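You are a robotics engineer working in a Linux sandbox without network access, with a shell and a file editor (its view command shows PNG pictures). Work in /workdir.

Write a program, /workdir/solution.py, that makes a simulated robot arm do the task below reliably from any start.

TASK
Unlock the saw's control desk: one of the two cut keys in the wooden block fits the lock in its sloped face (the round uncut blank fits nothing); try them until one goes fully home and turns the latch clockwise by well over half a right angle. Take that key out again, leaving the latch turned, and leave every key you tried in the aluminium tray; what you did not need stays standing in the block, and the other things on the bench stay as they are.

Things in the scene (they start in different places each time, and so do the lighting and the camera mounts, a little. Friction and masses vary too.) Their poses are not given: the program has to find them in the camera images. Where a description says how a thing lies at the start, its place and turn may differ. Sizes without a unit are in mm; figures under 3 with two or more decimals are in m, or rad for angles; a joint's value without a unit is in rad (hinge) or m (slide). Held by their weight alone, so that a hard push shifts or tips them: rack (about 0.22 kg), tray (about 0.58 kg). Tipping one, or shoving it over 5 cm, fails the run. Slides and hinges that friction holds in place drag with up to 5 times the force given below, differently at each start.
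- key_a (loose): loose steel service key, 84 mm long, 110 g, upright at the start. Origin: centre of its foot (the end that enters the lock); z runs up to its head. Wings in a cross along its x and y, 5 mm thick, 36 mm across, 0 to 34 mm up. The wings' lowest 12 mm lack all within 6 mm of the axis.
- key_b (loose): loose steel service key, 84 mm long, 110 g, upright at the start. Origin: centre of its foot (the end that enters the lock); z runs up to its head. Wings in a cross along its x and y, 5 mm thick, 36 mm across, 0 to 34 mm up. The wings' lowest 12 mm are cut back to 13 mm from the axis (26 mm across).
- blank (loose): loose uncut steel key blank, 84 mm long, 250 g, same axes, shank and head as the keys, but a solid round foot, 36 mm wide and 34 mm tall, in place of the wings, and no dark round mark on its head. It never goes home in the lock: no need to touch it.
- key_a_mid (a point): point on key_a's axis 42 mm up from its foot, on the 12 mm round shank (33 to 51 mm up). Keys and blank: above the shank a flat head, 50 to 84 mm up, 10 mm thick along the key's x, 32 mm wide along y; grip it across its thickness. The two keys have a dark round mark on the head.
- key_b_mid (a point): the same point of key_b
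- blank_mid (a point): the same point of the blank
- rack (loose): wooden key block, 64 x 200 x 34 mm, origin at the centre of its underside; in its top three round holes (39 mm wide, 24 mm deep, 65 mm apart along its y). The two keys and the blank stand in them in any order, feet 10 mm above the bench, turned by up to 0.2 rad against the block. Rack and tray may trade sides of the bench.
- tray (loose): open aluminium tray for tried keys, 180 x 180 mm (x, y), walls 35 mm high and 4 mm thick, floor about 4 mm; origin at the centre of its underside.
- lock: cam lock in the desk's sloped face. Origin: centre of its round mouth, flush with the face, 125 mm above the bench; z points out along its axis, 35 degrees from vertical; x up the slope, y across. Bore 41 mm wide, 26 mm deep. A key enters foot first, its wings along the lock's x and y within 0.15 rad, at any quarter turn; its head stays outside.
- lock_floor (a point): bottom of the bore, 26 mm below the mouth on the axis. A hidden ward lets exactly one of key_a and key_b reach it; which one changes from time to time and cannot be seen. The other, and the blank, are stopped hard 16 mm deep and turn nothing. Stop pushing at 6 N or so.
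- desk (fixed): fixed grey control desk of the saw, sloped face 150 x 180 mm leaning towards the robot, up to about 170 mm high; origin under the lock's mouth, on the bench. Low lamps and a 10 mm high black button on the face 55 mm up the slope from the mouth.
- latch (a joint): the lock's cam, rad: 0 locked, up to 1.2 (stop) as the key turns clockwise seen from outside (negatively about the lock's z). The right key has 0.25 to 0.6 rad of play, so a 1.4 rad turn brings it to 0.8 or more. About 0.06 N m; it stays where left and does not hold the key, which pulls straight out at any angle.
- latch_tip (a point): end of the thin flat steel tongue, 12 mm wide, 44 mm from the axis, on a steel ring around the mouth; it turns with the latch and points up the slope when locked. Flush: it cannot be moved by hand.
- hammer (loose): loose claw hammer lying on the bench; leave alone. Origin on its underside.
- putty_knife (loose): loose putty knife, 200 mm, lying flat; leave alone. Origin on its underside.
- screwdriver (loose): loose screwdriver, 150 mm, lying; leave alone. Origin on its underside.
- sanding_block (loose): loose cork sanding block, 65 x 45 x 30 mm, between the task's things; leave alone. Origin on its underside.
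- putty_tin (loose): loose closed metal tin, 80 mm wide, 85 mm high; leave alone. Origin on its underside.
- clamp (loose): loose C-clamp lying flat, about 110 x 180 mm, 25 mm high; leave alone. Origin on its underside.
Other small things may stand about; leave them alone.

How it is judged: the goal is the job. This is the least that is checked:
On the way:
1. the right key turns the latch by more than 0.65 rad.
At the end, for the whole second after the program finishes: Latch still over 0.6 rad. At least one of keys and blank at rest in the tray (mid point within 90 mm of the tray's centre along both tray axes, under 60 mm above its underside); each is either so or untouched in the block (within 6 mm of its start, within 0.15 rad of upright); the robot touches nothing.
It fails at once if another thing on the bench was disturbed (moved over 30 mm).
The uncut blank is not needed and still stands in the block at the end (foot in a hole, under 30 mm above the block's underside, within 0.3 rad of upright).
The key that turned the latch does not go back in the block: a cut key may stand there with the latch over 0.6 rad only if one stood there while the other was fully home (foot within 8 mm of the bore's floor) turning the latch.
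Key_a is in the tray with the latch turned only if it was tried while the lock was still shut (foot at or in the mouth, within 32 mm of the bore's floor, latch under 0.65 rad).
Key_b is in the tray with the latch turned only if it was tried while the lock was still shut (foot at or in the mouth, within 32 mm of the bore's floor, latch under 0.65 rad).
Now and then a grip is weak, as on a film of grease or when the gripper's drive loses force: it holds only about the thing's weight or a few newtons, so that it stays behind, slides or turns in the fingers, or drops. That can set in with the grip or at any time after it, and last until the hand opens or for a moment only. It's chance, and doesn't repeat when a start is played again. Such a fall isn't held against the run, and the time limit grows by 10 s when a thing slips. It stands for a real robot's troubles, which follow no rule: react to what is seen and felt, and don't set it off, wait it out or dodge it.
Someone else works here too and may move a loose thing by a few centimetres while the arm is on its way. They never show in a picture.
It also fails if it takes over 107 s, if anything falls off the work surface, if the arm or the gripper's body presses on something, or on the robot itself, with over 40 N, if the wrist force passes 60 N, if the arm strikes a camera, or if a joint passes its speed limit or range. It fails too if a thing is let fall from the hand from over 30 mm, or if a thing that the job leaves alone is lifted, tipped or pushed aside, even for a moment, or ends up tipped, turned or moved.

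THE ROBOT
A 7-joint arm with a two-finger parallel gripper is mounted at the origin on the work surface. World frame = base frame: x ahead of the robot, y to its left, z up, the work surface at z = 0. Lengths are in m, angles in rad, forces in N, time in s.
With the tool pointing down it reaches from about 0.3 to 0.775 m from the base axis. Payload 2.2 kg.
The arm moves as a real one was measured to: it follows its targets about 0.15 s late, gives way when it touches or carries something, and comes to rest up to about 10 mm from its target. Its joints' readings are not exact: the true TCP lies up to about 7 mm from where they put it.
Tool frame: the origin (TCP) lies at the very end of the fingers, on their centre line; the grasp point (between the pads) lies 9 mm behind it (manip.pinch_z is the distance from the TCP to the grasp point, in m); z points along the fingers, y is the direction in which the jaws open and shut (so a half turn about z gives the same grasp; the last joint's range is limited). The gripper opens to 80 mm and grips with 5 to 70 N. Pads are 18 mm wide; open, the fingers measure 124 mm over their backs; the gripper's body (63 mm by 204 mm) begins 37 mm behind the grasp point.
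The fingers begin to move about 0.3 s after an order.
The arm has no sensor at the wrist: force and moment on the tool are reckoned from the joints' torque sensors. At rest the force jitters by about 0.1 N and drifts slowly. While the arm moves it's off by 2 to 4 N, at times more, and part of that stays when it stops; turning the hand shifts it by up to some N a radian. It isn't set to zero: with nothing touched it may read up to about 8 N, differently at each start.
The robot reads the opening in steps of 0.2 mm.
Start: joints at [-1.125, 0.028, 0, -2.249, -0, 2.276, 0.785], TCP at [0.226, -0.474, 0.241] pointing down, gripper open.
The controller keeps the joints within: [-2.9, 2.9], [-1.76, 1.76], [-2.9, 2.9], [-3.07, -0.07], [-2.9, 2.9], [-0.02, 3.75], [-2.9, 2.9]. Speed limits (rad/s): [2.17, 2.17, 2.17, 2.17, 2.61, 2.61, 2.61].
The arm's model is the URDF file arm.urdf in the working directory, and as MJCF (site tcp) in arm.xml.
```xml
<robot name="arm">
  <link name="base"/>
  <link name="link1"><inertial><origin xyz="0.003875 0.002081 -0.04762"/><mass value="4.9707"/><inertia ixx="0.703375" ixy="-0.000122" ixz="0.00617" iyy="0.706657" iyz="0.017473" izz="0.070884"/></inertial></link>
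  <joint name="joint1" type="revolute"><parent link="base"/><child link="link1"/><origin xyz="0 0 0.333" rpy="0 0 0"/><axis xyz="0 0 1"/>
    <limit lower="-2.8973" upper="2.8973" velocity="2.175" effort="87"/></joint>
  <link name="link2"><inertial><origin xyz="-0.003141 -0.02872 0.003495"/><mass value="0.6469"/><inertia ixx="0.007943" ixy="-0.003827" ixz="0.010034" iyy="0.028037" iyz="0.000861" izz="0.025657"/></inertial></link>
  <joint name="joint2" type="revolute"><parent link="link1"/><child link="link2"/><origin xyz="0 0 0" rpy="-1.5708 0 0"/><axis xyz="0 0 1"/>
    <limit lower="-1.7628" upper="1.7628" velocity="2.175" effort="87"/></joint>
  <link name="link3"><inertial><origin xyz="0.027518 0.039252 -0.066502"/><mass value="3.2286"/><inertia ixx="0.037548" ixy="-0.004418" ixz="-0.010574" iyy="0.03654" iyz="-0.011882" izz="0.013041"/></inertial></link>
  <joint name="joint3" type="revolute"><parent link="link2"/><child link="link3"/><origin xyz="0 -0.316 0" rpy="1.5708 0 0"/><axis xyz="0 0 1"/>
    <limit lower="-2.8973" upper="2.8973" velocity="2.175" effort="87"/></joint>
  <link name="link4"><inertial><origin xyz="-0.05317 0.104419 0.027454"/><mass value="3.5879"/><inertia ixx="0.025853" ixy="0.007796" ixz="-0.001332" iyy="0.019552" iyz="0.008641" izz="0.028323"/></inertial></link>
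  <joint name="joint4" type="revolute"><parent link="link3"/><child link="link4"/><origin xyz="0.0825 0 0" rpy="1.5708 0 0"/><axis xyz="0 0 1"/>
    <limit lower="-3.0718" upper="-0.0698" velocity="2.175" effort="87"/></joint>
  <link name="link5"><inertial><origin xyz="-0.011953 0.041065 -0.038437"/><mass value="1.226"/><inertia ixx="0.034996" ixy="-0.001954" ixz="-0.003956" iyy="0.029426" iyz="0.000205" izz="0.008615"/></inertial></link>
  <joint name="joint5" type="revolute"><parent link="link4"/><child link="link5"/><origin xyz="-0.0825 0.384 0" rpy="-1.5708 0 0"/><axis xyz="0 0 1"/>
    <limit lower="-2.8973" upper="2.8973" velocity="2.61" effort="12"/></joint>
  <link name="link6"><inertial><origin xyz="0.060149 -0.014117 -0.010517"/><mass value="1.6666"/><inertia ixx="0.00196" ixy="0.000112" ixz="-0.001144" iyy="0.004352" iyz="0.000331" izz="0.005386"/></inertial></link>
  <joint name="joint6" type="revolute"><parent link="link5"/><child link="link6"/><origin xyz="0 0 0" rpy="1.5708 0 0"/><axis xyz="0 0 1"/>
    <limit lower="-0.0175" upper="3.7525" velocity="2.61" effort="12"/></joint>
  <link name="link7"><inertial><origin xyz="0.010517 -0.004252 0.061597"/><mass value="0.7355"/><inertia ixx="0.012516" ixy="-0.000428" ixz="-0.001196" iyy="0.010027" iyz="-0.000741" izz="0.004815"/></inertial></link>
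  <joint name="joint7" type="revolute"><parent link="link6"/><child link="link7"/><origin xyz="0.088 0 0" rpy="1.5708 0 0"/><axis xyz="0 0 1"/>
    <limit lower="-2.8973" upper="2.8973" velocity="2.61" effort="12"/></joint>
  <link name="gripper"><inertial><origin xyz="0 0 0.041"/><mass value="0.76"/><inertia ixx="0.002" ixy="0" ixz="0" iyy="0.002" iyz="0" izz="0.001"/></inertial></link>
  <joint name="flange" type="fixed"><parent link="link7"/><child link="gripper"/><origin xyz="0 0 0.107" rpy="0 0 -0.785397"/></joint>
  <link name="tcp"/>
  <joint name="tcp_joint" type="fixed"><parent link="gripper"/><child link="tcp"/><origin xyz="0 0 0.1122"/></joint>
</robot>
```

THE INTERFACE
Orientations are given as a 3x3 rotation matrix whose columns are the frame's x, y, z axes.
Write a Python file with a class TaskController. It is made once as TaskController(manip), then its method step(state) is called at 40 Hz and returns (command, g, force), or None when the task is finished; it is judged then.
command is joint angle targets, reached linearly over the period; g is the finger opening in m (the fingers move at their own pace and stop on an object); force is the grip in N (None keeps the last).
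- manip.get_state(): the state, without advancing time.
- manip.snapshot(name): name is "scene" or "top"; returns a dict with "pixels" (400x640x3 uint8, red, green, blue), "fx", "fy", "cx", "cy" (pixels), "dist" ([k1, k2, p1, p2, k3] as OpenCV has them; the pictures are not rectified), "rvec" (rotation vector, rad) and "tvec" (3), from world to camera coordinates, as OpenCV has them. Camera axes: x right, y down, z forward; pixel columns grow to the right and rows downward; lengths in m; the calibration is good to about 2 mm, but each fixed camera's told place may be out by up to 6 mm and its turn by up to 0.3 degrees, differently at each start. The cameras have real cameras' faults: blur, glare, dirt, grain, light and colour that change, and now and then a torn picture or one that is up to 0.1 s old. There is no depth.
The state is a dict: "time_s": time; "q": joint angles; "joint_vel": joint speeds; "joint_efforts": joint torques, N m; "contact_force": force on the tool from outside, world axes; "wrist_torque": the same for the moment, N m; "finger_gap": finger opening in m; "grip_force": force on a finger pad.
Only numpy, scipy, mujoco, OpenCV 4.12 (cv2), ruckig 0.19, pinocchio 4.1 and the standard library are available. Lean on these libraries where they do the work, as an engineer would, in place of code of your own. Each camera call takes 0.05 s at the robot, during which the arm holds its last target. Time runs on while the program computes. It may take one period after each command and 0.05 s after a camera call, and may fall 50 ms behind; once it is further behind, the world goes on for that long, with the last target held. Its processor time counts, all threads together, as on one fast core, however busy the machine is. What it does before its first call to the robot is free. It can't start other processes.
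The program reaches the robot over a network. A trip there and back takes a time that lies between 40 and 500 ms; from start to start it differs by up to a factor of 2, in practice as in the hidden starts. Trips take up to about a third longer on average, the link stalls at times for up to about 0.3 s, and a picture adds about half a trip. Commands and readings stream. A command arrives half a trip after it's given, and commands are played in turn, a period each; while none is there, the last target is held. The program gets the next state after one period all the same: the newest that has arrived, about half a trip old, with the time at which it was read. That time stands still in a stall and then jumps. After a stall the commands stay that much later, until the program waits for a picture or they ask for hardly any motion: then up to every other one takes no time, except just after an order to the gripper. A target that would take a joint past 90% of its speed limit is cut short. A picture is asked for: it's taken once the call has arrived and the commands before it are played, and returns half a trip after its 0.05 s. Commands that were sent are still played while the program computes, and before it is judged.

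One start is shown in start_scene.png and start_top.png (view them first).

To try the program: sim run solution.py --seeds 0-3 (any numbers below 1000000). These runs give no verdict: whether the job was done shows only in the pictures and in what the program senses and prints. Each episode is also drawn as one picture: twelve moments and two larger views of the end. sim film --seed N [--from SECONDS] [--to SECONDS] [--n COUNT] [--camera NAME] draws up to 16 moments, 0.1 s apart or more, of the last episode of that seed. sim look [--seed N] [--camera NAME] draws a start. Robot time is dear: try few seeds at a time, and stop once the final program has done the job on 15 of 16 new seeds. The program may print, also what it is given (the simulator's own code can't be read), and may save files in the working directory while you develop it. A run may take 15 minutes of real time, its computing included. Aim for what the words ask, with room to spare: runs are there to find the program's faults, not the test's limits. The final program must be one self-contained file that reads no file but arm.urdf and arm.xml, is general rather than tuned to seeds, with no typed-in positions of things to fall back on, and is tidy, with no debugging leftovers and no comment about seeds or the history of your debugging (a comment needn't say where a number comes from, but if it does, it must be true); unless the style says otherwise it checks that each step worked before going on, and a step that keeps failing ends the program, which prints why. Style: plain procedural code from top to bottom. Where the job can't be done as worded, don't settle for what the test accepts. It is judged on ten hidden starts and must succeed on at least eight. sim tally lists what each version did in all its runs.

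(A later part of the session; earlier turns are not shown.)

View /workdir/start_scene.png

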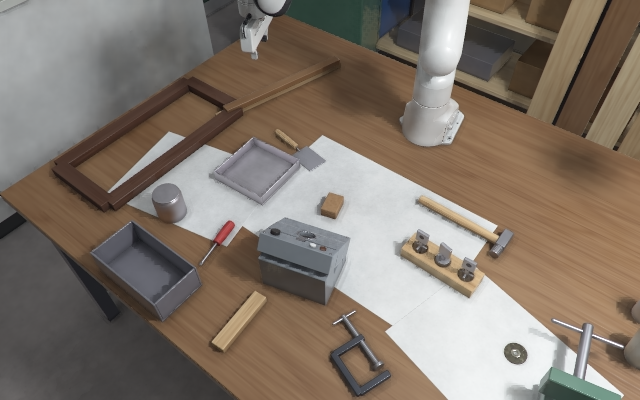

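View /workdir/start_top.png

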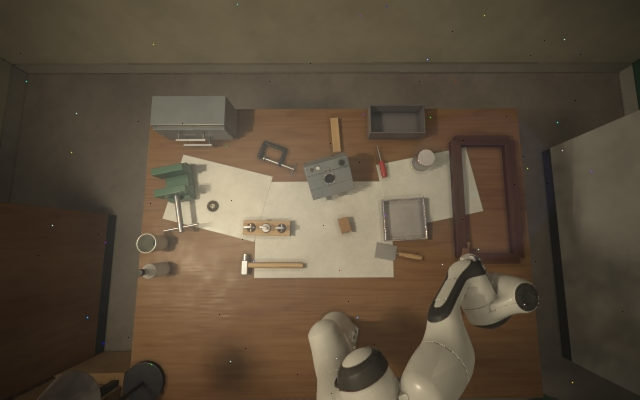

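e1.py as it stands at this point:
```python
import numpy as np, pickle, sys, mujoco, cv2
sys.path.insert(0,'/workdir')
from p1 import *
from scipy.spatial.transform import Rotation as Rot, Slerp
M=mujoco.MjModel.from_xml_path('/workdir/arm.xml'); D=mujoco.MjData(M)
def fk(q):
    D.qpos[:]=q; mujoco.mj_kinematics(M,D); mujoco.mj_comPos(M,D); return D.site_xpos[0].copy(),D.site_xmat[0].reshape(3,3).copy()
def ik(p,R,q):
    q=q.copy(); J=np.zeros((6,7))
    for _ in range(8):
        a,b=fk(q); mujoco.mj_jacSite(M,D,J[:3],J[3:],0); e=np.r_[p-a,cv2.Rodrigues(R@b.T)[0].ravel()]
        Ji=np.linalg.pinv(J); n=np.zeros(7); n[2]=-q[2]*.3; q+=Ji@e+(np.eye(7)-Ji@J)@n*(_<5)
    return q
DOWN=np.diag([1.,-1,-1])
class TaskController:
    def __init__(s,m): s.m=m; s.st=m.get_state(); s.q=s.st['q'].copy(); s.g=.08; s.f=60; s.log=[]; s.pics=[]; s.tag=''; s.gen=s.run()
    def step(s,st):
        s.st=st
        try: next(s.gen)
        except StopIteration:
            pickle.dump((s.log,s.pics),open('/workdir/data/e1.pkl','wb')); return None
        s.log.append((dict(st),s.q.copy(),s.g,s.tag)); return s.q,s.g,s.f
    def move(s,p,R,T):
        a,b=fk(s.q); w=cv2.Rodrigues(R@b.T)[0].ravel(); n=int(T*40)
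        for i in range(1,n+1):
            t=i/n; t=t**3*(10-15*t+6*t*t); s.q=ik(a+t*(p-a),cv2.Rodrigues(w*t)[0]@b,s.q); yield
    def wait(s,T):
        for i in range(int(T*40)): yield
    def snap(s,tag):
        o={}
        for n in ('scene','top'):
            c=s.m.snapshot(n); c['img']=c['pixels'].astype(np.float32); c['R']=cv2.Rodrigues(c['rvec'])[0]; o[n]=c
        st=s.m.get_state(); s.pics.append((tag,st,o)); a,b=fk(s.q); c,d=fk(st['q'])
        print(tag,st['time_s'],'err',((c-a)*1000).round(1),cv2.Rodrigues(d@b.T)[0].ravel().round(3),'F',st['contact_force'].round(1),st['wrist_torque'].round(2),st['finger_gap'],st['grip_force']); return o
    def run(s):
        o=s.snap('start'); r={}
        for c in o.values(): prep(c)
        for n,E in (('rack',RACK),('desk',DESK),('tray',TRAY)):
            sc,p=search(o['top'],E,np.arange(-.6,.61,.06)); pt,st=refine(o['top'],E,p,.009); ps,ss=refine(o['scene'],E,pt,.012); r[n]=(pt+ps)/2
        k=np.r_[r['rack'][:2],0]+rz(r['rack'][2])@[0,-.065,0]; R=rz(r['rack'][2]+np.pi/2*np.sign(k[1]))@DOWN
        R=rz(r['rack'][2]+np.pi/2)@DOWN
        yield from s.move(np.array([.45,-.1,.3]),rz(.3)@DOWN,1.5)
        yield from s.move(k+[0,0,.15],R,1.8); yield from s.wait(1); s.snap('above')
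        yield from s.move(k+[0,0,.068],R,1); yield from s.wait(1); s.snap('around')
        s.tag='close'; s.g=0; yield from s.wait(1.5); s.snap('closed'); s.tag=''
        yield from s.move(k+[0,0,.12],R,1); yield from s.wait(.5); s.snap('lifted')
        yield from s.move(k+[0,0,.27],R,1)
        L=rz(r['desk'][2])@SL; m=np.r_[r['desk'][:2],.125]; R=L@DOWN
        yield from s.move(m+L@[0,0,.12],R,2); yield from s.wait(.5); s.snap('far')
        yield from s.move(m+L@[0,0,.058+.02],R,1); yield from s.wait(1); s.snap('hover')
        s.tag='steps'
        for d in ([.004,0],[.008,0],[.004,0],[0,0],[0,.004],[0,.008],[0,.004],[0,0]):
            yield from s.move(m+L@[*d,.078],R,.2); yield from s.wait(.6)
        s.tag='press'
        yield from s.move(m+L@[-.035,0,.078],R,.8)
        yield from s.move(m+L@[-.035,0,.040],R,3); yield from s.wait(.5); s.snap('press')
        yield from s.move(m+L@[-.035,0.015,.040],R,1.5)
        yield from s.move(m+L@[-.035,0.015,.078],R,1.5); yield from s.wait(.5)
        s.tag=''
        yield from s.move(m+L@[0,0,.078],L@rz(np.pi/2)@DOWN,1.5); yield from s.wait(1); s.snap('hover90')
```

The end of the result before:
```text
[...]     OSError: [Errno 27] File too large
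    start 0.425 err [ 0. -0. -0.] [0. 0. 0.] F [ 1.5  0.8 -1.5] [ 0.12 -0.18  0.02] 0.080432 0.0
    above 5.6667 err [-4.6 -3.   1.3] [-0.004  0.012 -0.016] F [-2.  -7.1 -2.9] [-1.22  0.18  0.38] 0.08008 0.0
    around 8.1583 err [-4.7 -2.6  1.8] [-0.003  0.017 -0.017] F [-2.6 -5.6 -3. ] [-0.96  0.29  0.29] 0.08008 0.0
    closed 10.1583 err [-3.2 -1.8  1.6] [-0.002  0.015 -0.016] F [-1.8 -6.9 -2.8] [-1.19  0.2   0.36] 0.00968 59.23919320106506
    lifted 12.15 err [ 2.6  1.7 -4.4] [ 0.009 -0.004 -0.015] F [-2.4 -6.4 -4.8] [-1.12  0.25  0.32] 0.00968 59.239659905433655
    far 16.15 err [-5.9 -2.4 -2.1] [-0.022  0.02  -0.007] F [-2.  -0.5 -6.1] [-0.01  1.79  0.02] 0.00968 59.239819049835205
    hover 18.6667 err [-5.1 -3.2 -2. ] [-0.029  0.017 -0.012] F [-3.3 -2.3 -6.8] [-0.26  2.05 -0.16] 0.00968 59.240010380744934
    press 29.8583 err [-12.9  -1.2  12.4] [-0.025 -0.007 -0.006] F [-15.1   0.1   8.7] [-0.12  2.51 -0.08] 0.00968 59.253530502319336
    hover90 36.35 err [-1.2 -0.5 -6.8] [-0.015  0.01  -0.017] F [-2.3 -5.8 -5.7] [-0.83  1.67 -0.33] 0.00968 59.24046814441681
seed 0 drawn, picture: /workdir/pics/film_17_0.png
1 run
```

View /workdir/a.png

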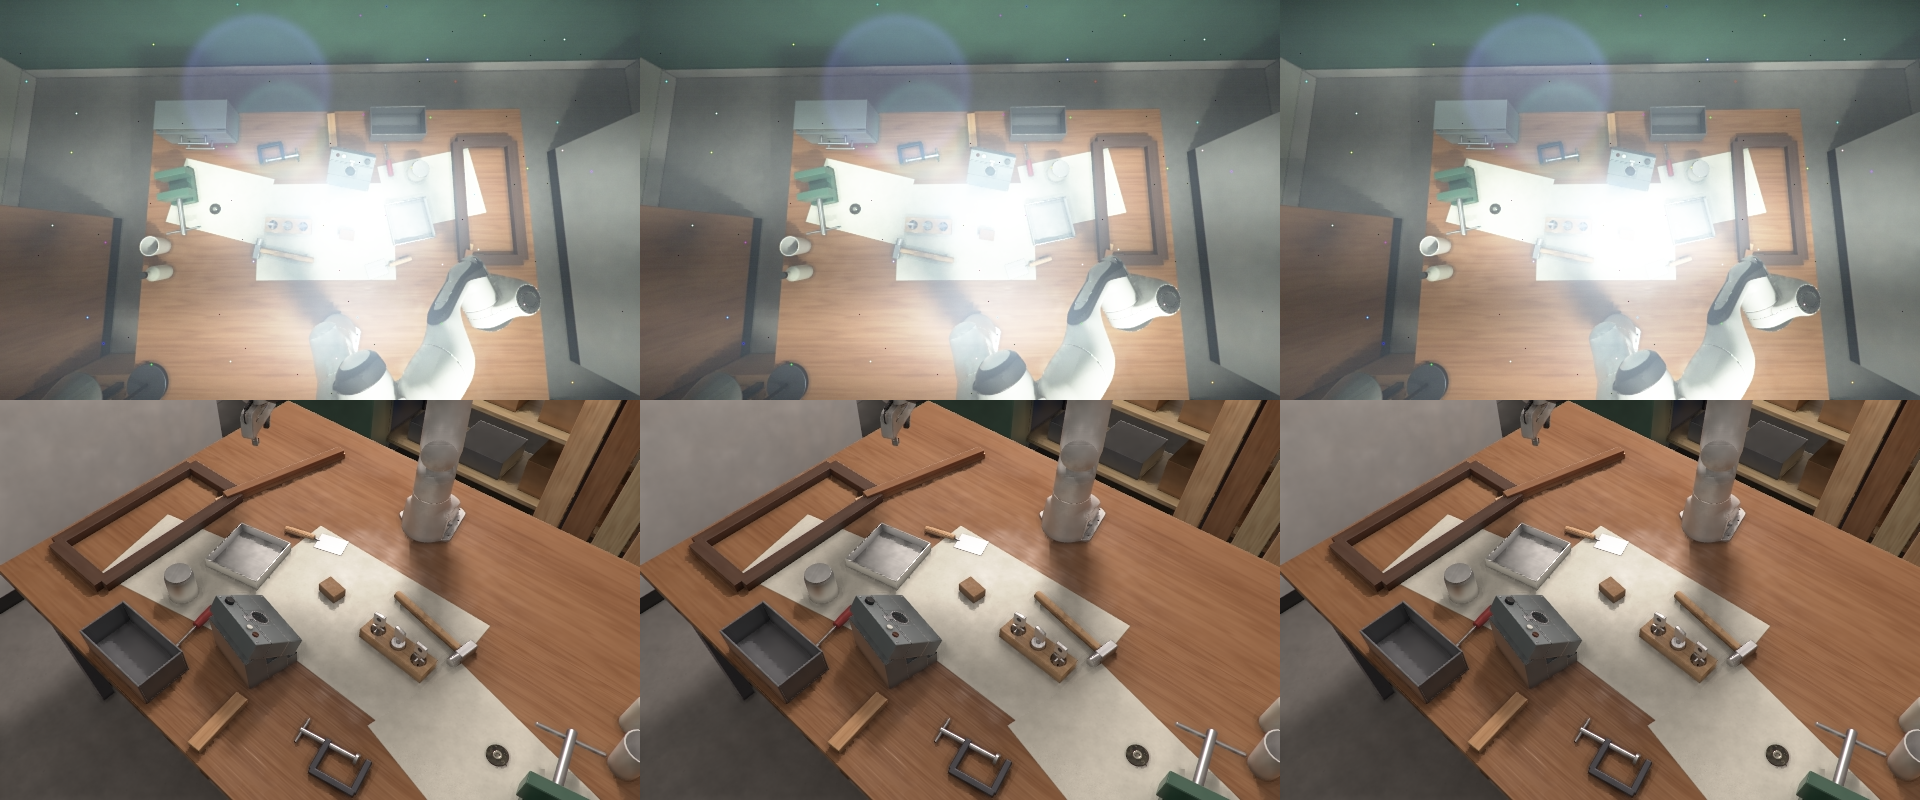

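```bash
cd /workdir; ls -l data/e1.pkl; python - <<'E'
s=open('e1.py').read()
s=s.replace("pickle.dump((s.log,s.pics),open('/workdir/data/e1.pkl','wb')); return None","pickle.dump(s.log,open('/workdir/data/e1.pkl','wb')); [pickle.dump((t,a,{n:{k:v for k,v in c.items() if k not in ('img','o','g')} for n,c in o.items()}),open('/workdir/data/e1_%s.pkl'%t,'wb')) for t,a,o in s.pics]; return None")
open('e1.py','w').write(s)
E
sim run e1.py --seeds 3; python -c "import matplotlib; print(matplotlib.__version__)"; cat > v1.py <<'E'
from e1 import *
ims=[]
for t in 'above around closed lifted far hover press hover90'.split():
    _,st,o=pickle.load(open(f'data/e1_{t}.pkl','rb')); p,R=fk(st['q'])
    for n,r in (('scene',50),('top',40)):
        c=o[n]; c['img']=c['pixels'].astype(np.float32); ims.append(crop(c,p,r,250/r))
save('a.png',ims,4)
E
python v1.py
```

View /workdir/a.png

```text
-rw-r--r-- 1 agent agent 67108864 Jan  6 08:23 data/e1.pkl
seed 3: ran (37.96 s, 0.44 s of it while the program computed)
  peaks (forces smoothed over 0.04 s; joint_speed as a share of its limit): {'wrist_N': 20.22, 'joint_speed': 0.63}
  printed:
    start 0.45 err [ 0. -0.  0.] [0. 0. 0.] F [0.7 0.9 1.7] [-0.02 -0.06  0.04] 0.080432 0.0
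    above 5.7167 err [-4.5  3.3  1.4] [-0.001  0.01  -0.015] F [-2.6 -1.   1.1] [-0.04  0.18  0.1 ] 0.08008 0.0
    around 8.25 err [-5.   3.3  2. ] [ 0.002  0.018 -0.013] F [-1.6 -1.8  0.1] [-0.15  0.11  0.06] 0.08008 0.0
    closed 10.275 err [-4.2  3.5  2.1] [ 0.001  0.017 -0.013] F [-1.9 -1.6  0.8] [-0.06  0.15  0.06] 0.00968 59.23694908618927
    lifted 12.2917 err [ 2.7 -0.5 -5.9] [-0.01  -0.004 -0.013] F [-1.5 -0.4 -4.3] [-0.09  0.16  0.06] 0.00968 59.2410010099411
    far 16.325 err [-5.   2.1 -4.1] [0.008 0.022 0.034] F [ 1.4 -0.3 -2.5] [-0.13  1.14 -0.02] 0.00968 59.24230635166168
    hover 18.8417 err [-6.2  2.9 -4.4] [0.023 0.022 0.014] F [ 0.   1.2 -2.6] [-0.1   1.2   0.06] 0.00968 59.24229562282562
    press 30.0667 err [-16.9   1.1  11.3] [0.019 0.002 0.01 ] F [-16.2  -0.5  12.5] [0.21 2.3  0.24] 0.00968 59.24407660961151
    hover90 36.5917 err [-1.8  1.1 -8.1] [ 0.002  0.01  -0.022] F [-1.1 -1.1 -2.3] [-0.11  1.31 -0.01] 0.00968 59.25550639629364
seed 3 drawn, picture: /workdir/pics/film_18_3.png
1 run
Traceback (most recent call last):
  File "<string>", line 1, in <module>
    import matplotlib; print(matplotlib.__version__)
    ^^^^^^^^^^^^^^^^^
ModuleNotFoundError: No module named 'matplotlib'
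```

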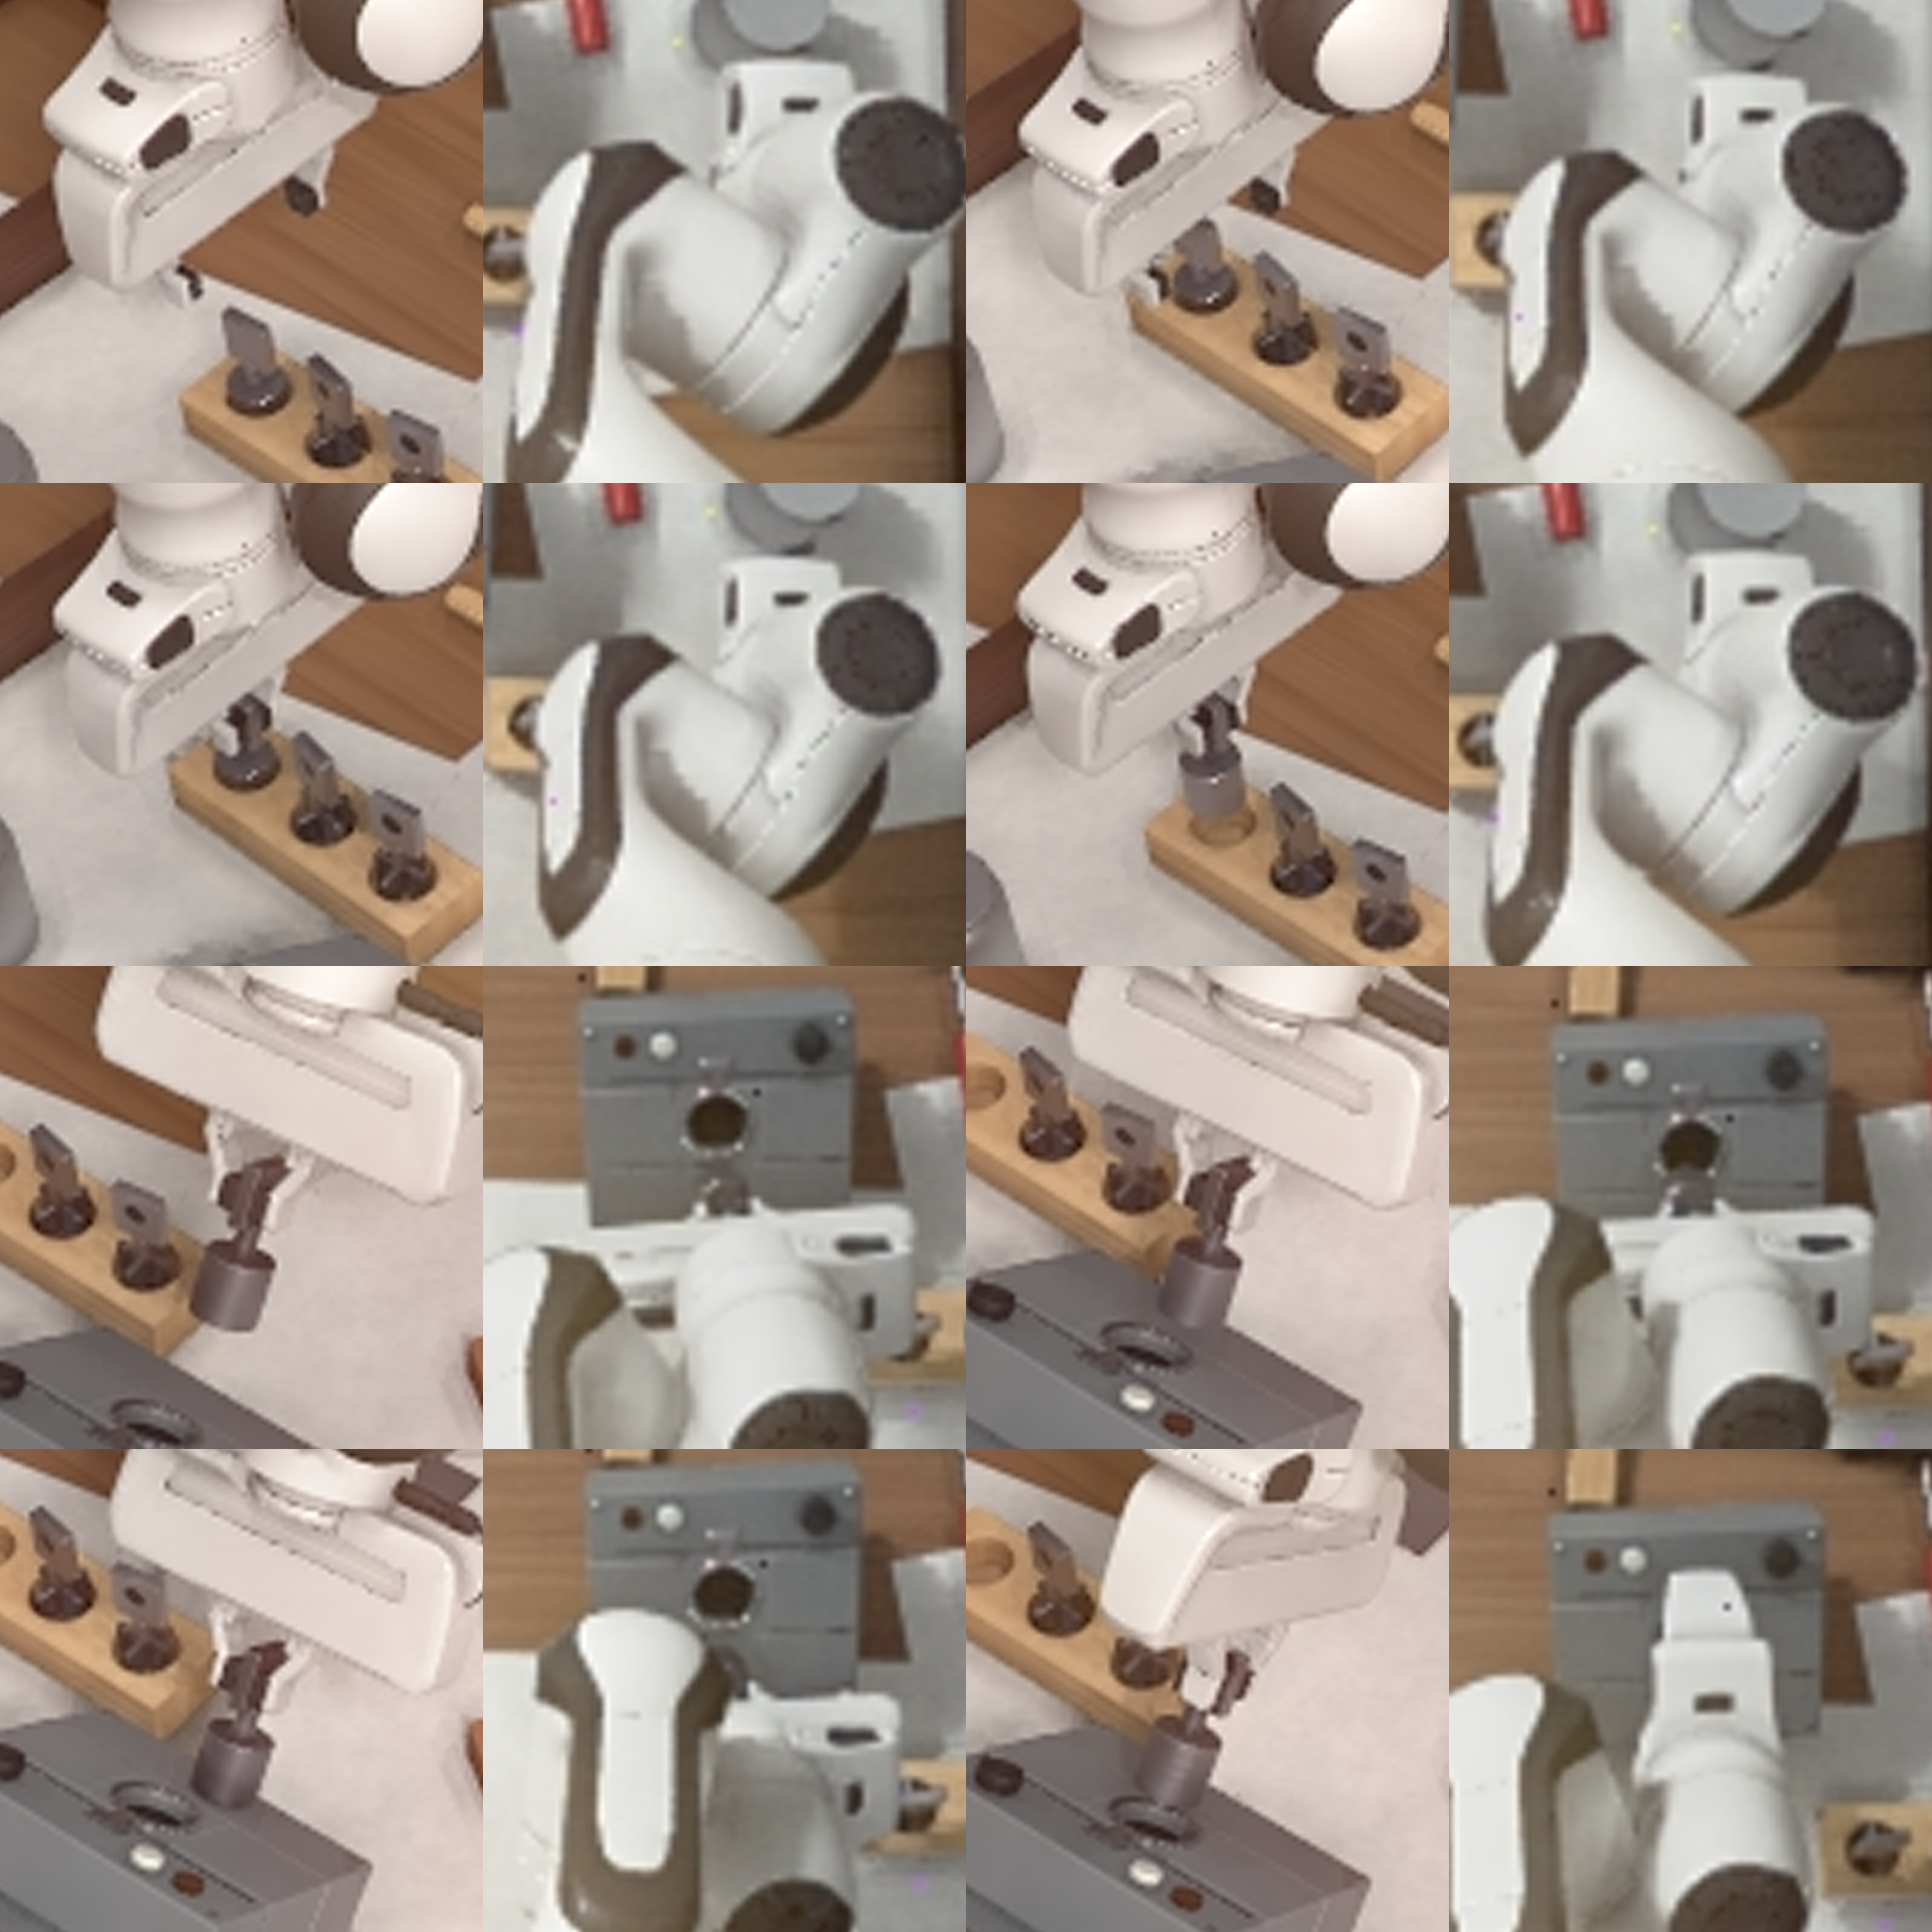

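```bash
cd /workdir; cat > v2.py <<'E'
from e1 import *
np.set_printoptions(linewidth=200,suppress=True)
log=pickle.load(open('data/e1.pkl','rb'))
i0=[i for i,l in enumerate(log) if l[3]=='steps'][0]; p0,R0=fk(log[i0][1]); L=R0@DOWN
for i,(st,q,g,tag) in enumerate(log):
    if tag=='close' and i%3==0: print(round(st['time_s'],2),st['finger_gap'],round(st['grip_force'],1),st['contact_force'].round(2))
    if tag in('steps','press') and i%8==0:
        a,A=fk(q); b,B=fk(st['q'])
        print('%.2f'%st['time_s'],((a-p0)@L*1e3).round(1),((b-p0)@L*1e3).round(1),(st['contact_force']@L).round(1),(st['wrist_torque']@L).round(2),((st['q']-q)*1e3).round(1))
for t in 'above around closed lifted far hover press hover90'.split():
    _,st,o=pickle.load(open(f'data/e1_{t}.pkl','rb')); l=[x for x in log if x[0]['time_s']<st['time_s']-.2][-1]; print(t,st['q'].round(2),((st['q']-l[1])*1e3).round(1))
E
python v2.py
```

```text
7.72 0.08008 0.0 [-1.78 -1.81  0.23]
8.32 0.08008 0.0 [-1.79 -1.8   0.08]
8.39 0.08008 0.0 [-1.74 -1.87  0.26]
8.47 0.08008 0.0 [-1.74 -1.86  0.21]
8.54 0.08008 0.0 [-1.77 -1.87  0.2 ]
8.62 0.08008 0.0 [-1.69 -1.72  0.1 ]
8.7 0.079904 0.0 [-1.77 -1.78  0.09]
8.78 0.07532799999999999 0.0 [-1.73 -1.68  0.12]
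8.85 0.068288 0.0 [-1.71 -1.85  0.16]
8.93 0.060896 0.0 [-1.73 -1.82  0.08]
9.0 0.053503999999999996 0.0 [-1.58 -1.77  0.06]
9.07 0.046815999999999997 0.0 [-1.69 -1.62  0.08]
9.15 0.038544 0.0 [-1.77 -1.8   0.16]
9.22 0.030976 0.0 [-1.61 -1.7   0.06]
9.3 0.023584 0.0 [-1.77 -1.65  0.24]
9.38 0.016016 0.7 [-0.57 -2.06 -1.24]
9.45 0.00968 59.3 [-5.64 -1.65 -3.11]
9.53 0.00968 59.2 [-2.43 -1.62  1.41]
9.6 0.00968 59.2 [-2.14 -1.68  1.16]
9.68 0.00968 59.2 [-1.95 -1.69  0.83]
18.32 [0. 0. 0.] [-7.5  3.4 -0.2] [-1.4  1.1 -2.2] [0.03 1.2  0.07] [-22.8 -11.   14.6 -19.8 -34.4 -32.2  27.6]
19.04 [3.9 0.  0. ] [-7.5  3.4 -0.2] [-1.4  1.  -2.2] [0.03 1.2  0.08] [-21.7 -11.6  16.  -22.3   5.4 -29.9 -10.5]
19.24 [3.9 0.  0. ] [-5.7  3.4  0.1] [-1.6  0.8 -1.2] [0.02 1.2  0.07] [-20.8 -11.6  15.2 -19.5   5.4 -30.  -10.5]
19.43 [3.9 0.  0. ] [-3.3  3.4  0.5] [-1.3  0.1 -1.1] [-0.03  1.17  0.03] [-20.6 -11.6  15.2 -15.5   5.4 -29.9 -10.5]
19.63 [4. 0. 0.] [-3.4  3.4  0.5] [-1.4  0.  -1.2] [-0.05  1.17  0.03] [-20.  -11.6  14.7 -15.6   6.4 -30.  -11.3]
19.84 [7.9 0.  0. ] [-3.4  3.4  0.5] [-1.3  0.2 -1.2] [-0.03  1.17  0.03] [-18.2 -12.3  15.4 -18.3  46.1 -27.7 -49.1]
20.04 [7.9 0.  0. ] [-1.9  3.2  0.7] [-2.   0.4 -0.8] [-0.02  1.21  0.05] [-18.2 -12.4  14.8 -16.9  37.2 -27.7 -45.4]
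20.24 [7.9 0.  0. ] [0.7 3.3 1. ] [-2.4 -0.1 -1.2] [-0.05  1.24  0.01] [-18.2 -12.3  14.4 -14.5  20.4 -27.7 -32.2]
20.44 [7.9 0.  0. ] [0.7 3.3 1. ] [-2.5 -0.1 -1.1] [-0.05  1.24  0.01] [-17.3 -12.3  13.5 -14.4  20.  -27.9 -31.7]
20.64 [3.9 0.  0. ] [0.7 3.3 1. ] [-2.4 -0.1 -1.1] [-0.04  1.25  0.01] [-17.7 -11.5  11.2 -11.5 -19.  -30.6   5.5]
20.83 [3.9 0.  0. ] [0.2 3.3 0.6] [-2.6 -0.1 -1.5] [-0.03  1.25  0.01] [-17.7 -10.5  11.2 -11.5 -19.  -30.6   5.5]
21.04 [3.9 0.  0. ] [-1.4  3.3 -0.8] [-1.7  0.3 -2.1] [-0.02  1.22  0.04] [-17.7  -7.1  11.1 -11.5 -19.  -30.6   5.5]
21.24 [3.9 0.  0. ] [-1.4  3.3 -0.8] [-1.7  0.2 -1.8] [-0.02  1.22  0.02] [-18.3  -7.1  11.7 -11.5 -20.  -30.5   6.3]
21.44 [-0.1 -0.  -0. ] [-1.4  3.3 -0.8] [-1.6 -0.  -1.8] [-0.04  1.21  0.01] [-20.3  -6.4  11.2  -9.1 -60.3 -32.5  44.8]
21.64 [-0.1 -0.  -0. ] [-2.4  3.  -0.9] [-1.5  0.  -1.7] [-0.04  1.19  0.02] [-20.3  -6.4  11.2  -9.5 -50.2 -32.5  40.5]
21.84 [-0.1 -0.  -0. ] [-4.6  2.6 -1.1] [-0.6  0.5 -1.4] [-0.01  1.13  0.05] [-20.3  -6.1  11.2 -10.9 -32.2 -32.5  26.2]
22.04 [-0.1  0.1 -0. ] [-4.6  2.6 -1.1] [-0.5  0.4 -1.6] [-0.01  1.13  0.05] [-21.1  -6.1  11.9 -10.9 -32.1 -32.5  26.1]
22.24 [-0.1  4.  -0. ] [-4.6  2.6 -1.1] [-0.6  0.4 -1.6] [-0.01  1.13  0.05] [-29.9  -5.3  12.4  -8.6 -32.3 -37.4  19.4]
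22.43 [-0.1  4.  -0. ] [-4.5  4.1 -1.3] [-1.3  0.6 -1.2] [-0.01  1.17  0.06] [-27.3  -5.4  12.4  -8.6 -31.4 -37.4  19.4]
22.64 [-0.1  4.  -0. ] [-4.   7.6 -1.5] [-1.5 -0.1 -1.6] [-0.02  1.19  0.02] [-20.3  -5.4  12.4  -8.9 -29.1 -34.4  19.4]
22.84 [-0.1  4.1 -0. ] [-4.1  7.2 -1.4] [-1.4  0.2 -1.7] [-0.04  1.19  0.05] [-20.4  -5.3  12.   -9.  -29.  -34.   19.3]
23.04 [-0.1  8.  -0. ] [-4.1  7.2 -1.4] [-1.3  0.2 -1.7] [-0.02  1.18  0.03] [-28.6  -4.6  11.9  -6.7 -28.5 -39.   12. ]
23.24 [-0.1  8.  -0. ] [-4.1  8.3 -1.5] [-0.7  0.6 -1.9] [-0.03  1.14  0.07] [-26.7  -4.6  11.9  -7.  -28.4 -38.8  12. ]
23.44 [-0.1  8.  -0. ] [-4.1 11.2 -1.7] [-1.1 -0.2 -2.7] [-0.04  1.22  0.01] [-20.3  -4.6  11.9  -8.1 -27.  -34.9  12. ]
23.64 [-0.1  7.9 -0. ] [-4.2 11.  -1.6] [-1.2 -0.1 -2.9] [-0.05  1.22  0.02] [-20.2  -4.6  11.8  -8.3 -27.  -33.9  12.2]
23.83 [-0.1  4.  -0. ] [-4.2 11.  -1.6] [-1.2 -0.2 -2.8] [-0.05  1.22  0.02] [-12.1  -5.4  12.  -10.6 -27.6 -28.8  19.5]
24.04 [-0.1  4.  -0. ] [-4.3  9.6 -1.5] [-0.6  0.  -2.8] [-0.02  1.18  0.03] [-12.1  -5.4   9.6 -10.6 -27.6 -28.8  19.5]
24.23 [-0.1  4.  -0. ] [-4.6  7.  -1.2] [-1.8  0.5 -2.6] [-0.    1.25  0.04] [-12.1  -5.4   5.5 -10.6 -27.6 -28.8  19.5]
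24.44 [-0.1  3.9 -0. ] [-4.6  7.  -1.2] [-1.8  1.1 -2.5] [0.04 1.25 0.06] [-11.9  -5.4   5.4 -10.7 -27.5 -28.7  19.6]
24.64 [-0.1 -0.  -0. ] [-4.6  7.  -1.2] [-1.7  0.7 -2.4] [0.01 1.24 0.06] [ -3.7  -6.1   5.5 -13.  -27.8 -23.7  26.6]
24.83 [-0.1 -0.  -0. ] [-4.7  6.2 -1.1] [-2.   1.2 -2.7] [0.07 1.28 0.05] [ -3.7  -6.1   4.1 -13.  -27.8 -23.7  26.6]
25.04 [-0.1 -0.  -0. ] [-5.   3.7 -0.8] [-1.9  1.8 -2.6] [0.08 1.27 0.09] [ -3.7  -6.1   0.1 -13.  -27.8 -23.7  26.6]
25.24 [-0.1 -0.  -0. ] [-5.   3.7 -0.8] [-2.   2.1 -2.5] [0.13 1.26 0.1 ] [ -3.6  -6.1   0.  -13.  -27.8 -23.7  26.6]
25.44 [-4.9 -0.  -0. ] [-5.   3.7 -0.8] [-1.9  1.8 -2.4] [0.09 1.25 0.07] [ -2.1  -5.4  -4.3 -10.1 -76.3 -26.7  73.7]
25.64 [-19.6  -0.   -0. ] [-5.4  3.6 -0.8] [-1.5  1.7 -2.4] [0.09 1.2  0.07] [  -6.6   -3.9   -5.2   -4.2 -224.1  -30.9  217.9]
25.84 [-32.5  -0.   -0. ] [-14.3   1.9  -1.3] [-0.4  0.1 -3. ] [-0.01  1.16  0.02] [ -11.6   -2.9   -1.3   -5.  -275.1  -31.   271.6]
26.04 [-35.1  -0.   -0. ] [-30.9   0.2  -2. ] [-2.9  0.1 -2.5] [-0.03  1.35  0.03] [ -12.3   -2.7   -0.1  -12.4 -146.   -30.6  145. ]
26.24 [-35.1  -0.   -0.1] [-39.4   0.7  -2.1] [-2.9  1.3 -2.6] [0.06 1.36 0.07] [-10.8  -3.2  -0.1 -14.6 -47.  -30.6  44.2]
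26.44 [-35.1  -0.   -0.9] [-40.4   1.3  -2.1] [-2.1  1.3 -2.8] [0.06 1.29 0.06] [ -9.8  -5.6  -0.1 -16.9 -37.3 -30.6  32.2]
26.64 [-35.1  -0.   -2.5] [-40.4   1.4  -2.1] [-1.9  1.3 -2.9] [0.06 1.28 0.06] [ -9.7 -11.   -0.1 -22.1 -44.  -30.7  38.4]
26.83 [-35.1  -0.   -5. ] [-40.7   1.5  -2.1] [-2.1  1.1 -3. ] [0.04 1.29 0.06] [ -9.6 -19.5  -0.1 -30.3 -52.3 -30.7  46.5]
27.03 [-35.1  -0.   -8.5] [-41.4   1.8  -2.3] [-1.7  1.1 -2.8] [0.06 1.27 0.06] [ -9.2 -30.8  -0.1 -41.4 -60.4 -30.7  54.7]
27.24 [-35.1  -0.  -12.6] [-41.9   2.   -4.2] [-1.9  0.4 -2.6] [0.01 1.28 0.04] [ -8.7 -38.3  -0.1 -49.2 -66.2 -30.6  60.6]
27.44 [-35.1  -0.  -17.2] [-42.   2.  -8.] [-3.5 -0.1 -2.6] [-0.03  1.37  0.01] [ -8.5 -40.9  -0.  -52.5 -69.5 -30.5  64. ]
27.63 [-35.1  -0.  -22. ] [-42.1   2.  -12.2] [-3.4 -0.3 -3.2] [-0.04  1.39  0.  ] [ -8.3 -42.4   0.  -54.4 -70.8 -30.4  65.5]
27.84 [-35.1  -0.  -26.5] [-42.   2. -17.] [-3.3 -1.7 -2.4] [-0.14  1.34 -0.06] [ -8.1 -41.2   0.1 -53.5 -67.9 -30.2  62.7]
28.04 [-35.1  -0.  -30.5] [-41.9   2.1 -18.8] [-4.  -1.4  5.4] [-0.1   1.63 -0.06] [ -7.2 -47.4   0.1 -57.9 -62.2 -28.5  58.3]
28.24 [-35.1  -0.  -33.7] [-42.    2.1 -18.9] [-4.8 -1.1  9.8] [ 0.03  1.84 -0.06] [ -7.1 -57.    0.1 -65.4 -55.9 -28.1  52.7]
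28.44 [-35.1  -0.  -36. ] [-42.1   2.2 -19. ] [-5.2 -0.3 13.5] [ 0.22  2.02 -0.05] [ -6.9 -63.7   0.1 -70.3 -48.9 -27.5  46.1]
28.64 [-35.1  -0.  -37.4] [-42.2   2.2 -19. ] [-5.6  0.2 16.6] [ 0.34  2.14 -0.04] [ -6.6 -67.4   0.  -72.7 -42.  -26.7  39.6]
28.83 [-35.1  -0.  -37.9] [-42.2   2.3 -19.1] [-6.   0.7 18.2] [ 0.4   2.23 -0.02] [ -6.  -68.6  -0.  -73.  -36.4 -25.3  34.4]
29.04 [-35.1  -0.  -38. ] [-42.3   2.3 -19.1] [-6.   0.7 19.3] [ 0.43  2.26 -0.03] [ -5.7 -68.5  -0.1 -72.5 -32.2 -24.4  30.4]
29.24 [-35.1  -0.  -38. ] [-42.3   2.3 -19.1] [-6.2  0.8 19.3] [ 0.45  2.28 -0.03] [ -5.6 -68.4  -0.  -72.2 -30.8 -24.2  29. ]
29.44 [-35.1  -0.  -38. ] [-42.3   2.3 -19.1] [-6.1  0.9 19.3] [ 0.45  2.28 -0.02] [ -5.6 -68.4  -0.  -72.2 -30.6 -24.1  28.8]
30.17 [-35.1   0.1 -38. ] [-42.3   2.3 -19.1] [-6.   0.9 19.5] [ 0.44  2.27 -0.03] [ -5.7 -68.4  -0.1 -72.2 -30.8 -24.2  28.9]
30.37 [-35.1   1.1 -38. ] [-42.3   2.3 -19.1] [-6.   0.8 19.4] [ 0.44  2.27 -0.02] [ -7.6 -68.3  -0.2 -72.3 -33.6 -25.4  30. ]
30.57 [-35.1   3.5 -38. ] [-42.3   2.4 -19.1] [-6.1  0.4 19.3] [ 0.35  2.26 -0.03] [-12.2 -68.2  -0.3 -72.6 -39.6 -27.8  32.3]
30.77 [-35.1   7.  -38. ] [-42.3   2.7 -19.1] [-5.9 -0.5 19.1] [ 0.09  2.21 -0.01] [-17.5 -67.3  -0.3 -72.1 -45.5 -28.3  34.2]
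30.97 [-35.1  10.7 -38. ] [-42.3   3.3 -19.2] [-5.3 -1.9 19.1] [-0.34  2.11 -0.02] [-21.3 -65.7  -0.3 -70.7 -48.2 -25.2  34.2]
31.17 [-35.1  13.4 -38. ] [-42.2   3.9 -19.2] [-4.9 -4.1 18.3] [-0.81  2.08 -0.03] [-22.6 -63.7  -0.2 -68.3 -46.3 -19.2  32.3]
31.37 [-35.1  14.8 -38. ] [-41.1   5.9 -19.2] [-4.9 -3.7 17.8] [-0.81  1.89 -0.04] [-20.  -62.6  -0.1 -64.9 -40.5 -15.1  29.3]
31.56 [-35.1  15.  -38. ] [-40.2   7.9 -19.3] [-4.3 -3.3 17.6] [-0.82  1.76 -0.01] [-15.8 -61.9  -0.1 -62.5 -34.7 -11.8  26.9]
31.77 [-35.1  15.  -37. ] [-40.    8.5 -19.3] [-4.  -4.  18.1] [-0.85  1.75 -0.04] [-14.3 -58.4  -0.2 -58.3 -27.9 -10.5  21.5]
31.97 [-35.1  15.  -32.6] [-40.    8.5 -19.3] [-4.1 -3.9 17.7] [-0.84  1.74 -0.03] [-14.6 -44.2  -0.6 -44.3 -11.2 -10.9   4.4]
32.16 [-35.1  15.  -24.8] [-40.    8.5 -19.2] [-3.7 -3.7 15.9] [-0.81  1.67 -0.04] [-15.3 -18.9  -0.7 -19.2  20.1 -11.2 -27.8]
32.37 [-35.1  15.  -15.5] [-40.    8.6 -19.2] [-3.3 -3.5 12.5] [-0.72  1.49 -0.06] [-16.   12.   -0.5  11.4  61.4 -10.8 -70. ]
32.57 [-35.1  15.   -7.1] [-39.3   9.3 -19. ] [-3.9 -2.3  6.6] [-0.4   1.58 -0.05] [ -15.    39.6   -0.2   38.7   92.5   -9.6 -105.3]
32.77 [-35.1  15.   -1.7] [-38.2  12.  -18.8] [-1.8 -0.6 -1.7] [-0.03  1.23 -0.03] [ -9.9  54.8  -0.1  50.1  81.5  -9.7 -94.2]
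32.97 [-35.1  15.   -0. ] [-38.4  13.5 -15.3] [-1.   0.1 -1.9] [0.   1.18 0.01] [ -6.8  47.8  -0.   39.7  53.   -9.8 -64.3]
33.16 [-35.1  15.   -0. ] [-38.1  13.4  -9.7] [-0.8  1.  -1.9] [0.07 1.17 0.05] [ -6.8  29.5  -0.   23.   32.1  -9.8 -42.9]
33.36 [-35.1  15.   -0. ] [-38.9  13.3  -7.8] [-1.1  1.  -2.3] [0.08 1.22 0.04] [ -6.8  22.9  -0.   15.6  25.3  -9.8 -35.8]
above [-0.53  0.4  -0.01 -1.99  0.    2.37 -1.33] [ 16.4 -13.2 -15.  -15.1   0.   -5.9  17.1]
around [-0.53  0.55 -0.01 -1.98 -0.    2.52 -1.33] [ 16.4 -12.1 -14.9 -10.4   0.  -18.4  17.1]
closed [-0.53  0.55 -0.01 -1.98 -0.    2.52 -1.33] [ 16.4 -11.7 -14.   -9.6   0.  -17.3  17. ]
lifted [-0.53  0.48 -0.01 -1.97  0.    2.46 -1.33] [ 16.3  14.5 -14.    3.2   0.   19.4  17. ]
far [-0.02  0.11  0.01 -2.4   0.96  3.06 -0.27] [-24.8  -8.5  14.5 -10.4 -22.8 -37.4  -8.9]
hover [ 0.01  0.25  0.01 -2.28  1.18  3.08 -0.44] [-22.7 -11.   14.6 -19.8 -34.4 -32.2  27.6]
press [ 0.03  0.31 -0.   -2.23  1.71  3.09 -0.96] [ -5.6 -68.4  -0.  -72.2 -30.6 -24.1  28.8]
hover90 [ 0.04  0.28 -0.   -2.26  1.23  3.13 -2.03] [10.3 16.7 -2.   1.7 14.5 16.4 11.9]
```

```bash
cd /workdir; cat > idn.py <<'E'
from e1 import *
from scipy.optimize import least_squares
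np.set_printoptions(linewidth=200,suppress=True,precision=3)
log=pickle.load(open('data/e1.pkl','rb'))
T=np.array([l[0]['time_s'] for l in log]); Q=np.array([l[0]['q'] for l in log]); C=np.array([l[1] for l in log])
print(np.unique(np.diff(T).round(3),return_counts=True))
# smooth command clock
Tc=T.copy()
for i in range(1,len(T)): Tc[i]=Tc[i-1]+.025 if abs(T[i]-Tc[i-1]-.025)<.3 else T[i]
m=mujoco.MjModel.from_xml_path('arm.xml'); m.opt.gravity[:]=0; m.opt.timestep=.004; m.dof_solimp[:]=[.99,.999,.001,.5,2]; m.dof_solref[:]=[.008,1]
Kq=np.array([40,30,50,25,35,25,10.]); Dq=np.array([4,6,5,5,3,2,1.])
def simu(x):
    d=mujoco.MjData(m); d.qpos[:]=Q[0]; m.dof_frictionloss[:]=np.abs(x[:7]); m.dof_damping[:]=Dq*x[7]
    Kx=np.r_[[x[8]*1000]*3,[x[9]*10]*3]; Dx=np.r_[[37]*3,[2]*3]*x[10]
    ts=np.arange(T[0],27.8,.004); c=np.array([np.interp(ts,np.ravel([Tc,Tc+.0249],'F')+x[11],np.ravel([np.r_[C[0,j],C[:-1,j]],C[:,j]],'F')) for j in range(7)]).T; J=np.zeros((6,7)); o=[]
    for t,ci in zip(ts,c):
        mujoco.mj_step1(m,d); mujoco.mj_jac(m,d,J[:3],J[3:],d.xpos[-1],m.nbody-1)
        d.qfrc_applied[:]=Kq*x[12]*(ci-d.qpos)+J.T@(Kx*(J@(ci-d.qpos))-Dx*(J@d.qvel))+d.qfrc_bias
        if t>10.5: mujoco.mj_applyFT(m,d,np.array([0,0,-2.45]),np.zeros(3),d.site_xpos[0]+d.site_xmat[0].reshape(3,3)[:,2]*.03,m.nbody-1,d.qfrc_applied)
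        mujoco.mj_step2(m,d); o.append(d.qpos.copy())
    o=np.array(o); k=T<27.7
    return np.array([np.interp(T[k],ts,o[:,j]) for j in range(7)]).T-Q[k]
x0=np.array([1,1,1,1,.8,.5,.4,1,.75,1.5,1,.15,1])
r=least_squares(lambda x:simu(x).ravel(),x0,diff_step=.02,loss='soft_l1',f_scale=.003,max_nfev=30)
print(r.x); e=simu(r.x); print(np.median(abs(e),0)*1e3,e.std(0)*1e3)
for q3 in (0,.3,.6,.9,1.2):
  for yaw in (-.3,0,.3):
    q=np.array([0,.25,0,-2.28,0,2.9,0.]); L=rz(yaw)@SL; p=np.array([.63,0,.125])+L[:,2]*.05; J=np.zeros((6,7)); q[2]=q3; q[0]=-q3; q[4]=-q3
    for _ in range(200):
        a,b=fk(q); mujoco.mj_jacSite(M,D,J[:3],J[3:],0); e=np.r_[p-a,cv2.Rodrigues(L@DOWN@b.T)[0].ravel()]; Jr=J.copy(); Jr[:,2]=0; q+=.3*Jr.T@np.linalg.solve(Jr@Jr.T+1e-4*np.eye(6),e)
    J[3:]*=.2; print(q3,yaw,q,np.linalg.svd(J)[1][-1].round(3))
E
time python idn.py
```

```text
(array([0.   , 0.017, 0.025, 0.033, 0.05 , 0.108, 0.542, 0.55 , 0.558, 0.567, 0.917]), array([  4, 192, 863, 190,   1,   1,   2,   3,   1,   1,   1]))
[1.173 1.648 0.74  0.761 1.116 0.916 0.362 1.27  0.713 1.126 0.784 0.217 1.069]
[0.426 1.74  0.953 2.015 0.583 1.537 0.862] [2.889 1.879 1.698 1.67  1.881 1.642 1.365]
0 -0.3 [-0.085  0.292  0.    -2.231 -1.421  3.017  2.382] 0.029
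0 0 [ 0.183  0.332  0.    -2.221  1.434  3.247 -0.497] 0.01
0 0.3 [ 0.085  0.292  0.    -2.231  1.421  3.017 -0.811] 0.029
0.3 -0.3 [-0.369  0.306  0.3   -2.225 -1.493  2.943  2.405] 0.035
0.3 0 [-0.467  0.35   0.3   -2.208 -1.54   3.163  2.116] 0.016
0.3 0.3 [-0.202  0.302  0.3   -2.244  1.321  3.09  -0.762] 0.024
0.6 -0.3 [-0.65   0.351  0.6   -2.222 -1.561  2.855  2.414] 0.043
0.6 0 [-0.747  0.399  0.6   -2.208 -1.606  3.064  2.115] 0.025
0.6 0.3 [-0.496  0.339  0.6   -2.279  1.117  3.174 -0.62 ] 0.021
0.9 -0.3 [-0.922  0.45   0.9   -2.224 -1.64   2.729  2.407] 0.053
0.9 0 [-1.018  0.509  0.9   -2.216 -1.675  2.923  2.088] 0.037
0.9 0.3 [-1.091  0.577  0.9   -2.24  -1.348  3.073  1.423] 0.028
1.2 -0.3 [-1.171  0.679  1.2   -2.235 -1.76   2.499  2.365] 0.072
1.2 0 [-1.268  0.761  1.2   -2.235 -1.78   2.671  2.015] 0.058
1.2 0.3 [-1.339  0.873  1.2   -2.223 -1.61   2.779  1.487] 0.05

real	0m31.511s
user	0m37.606s
sys	0m0.064s
```

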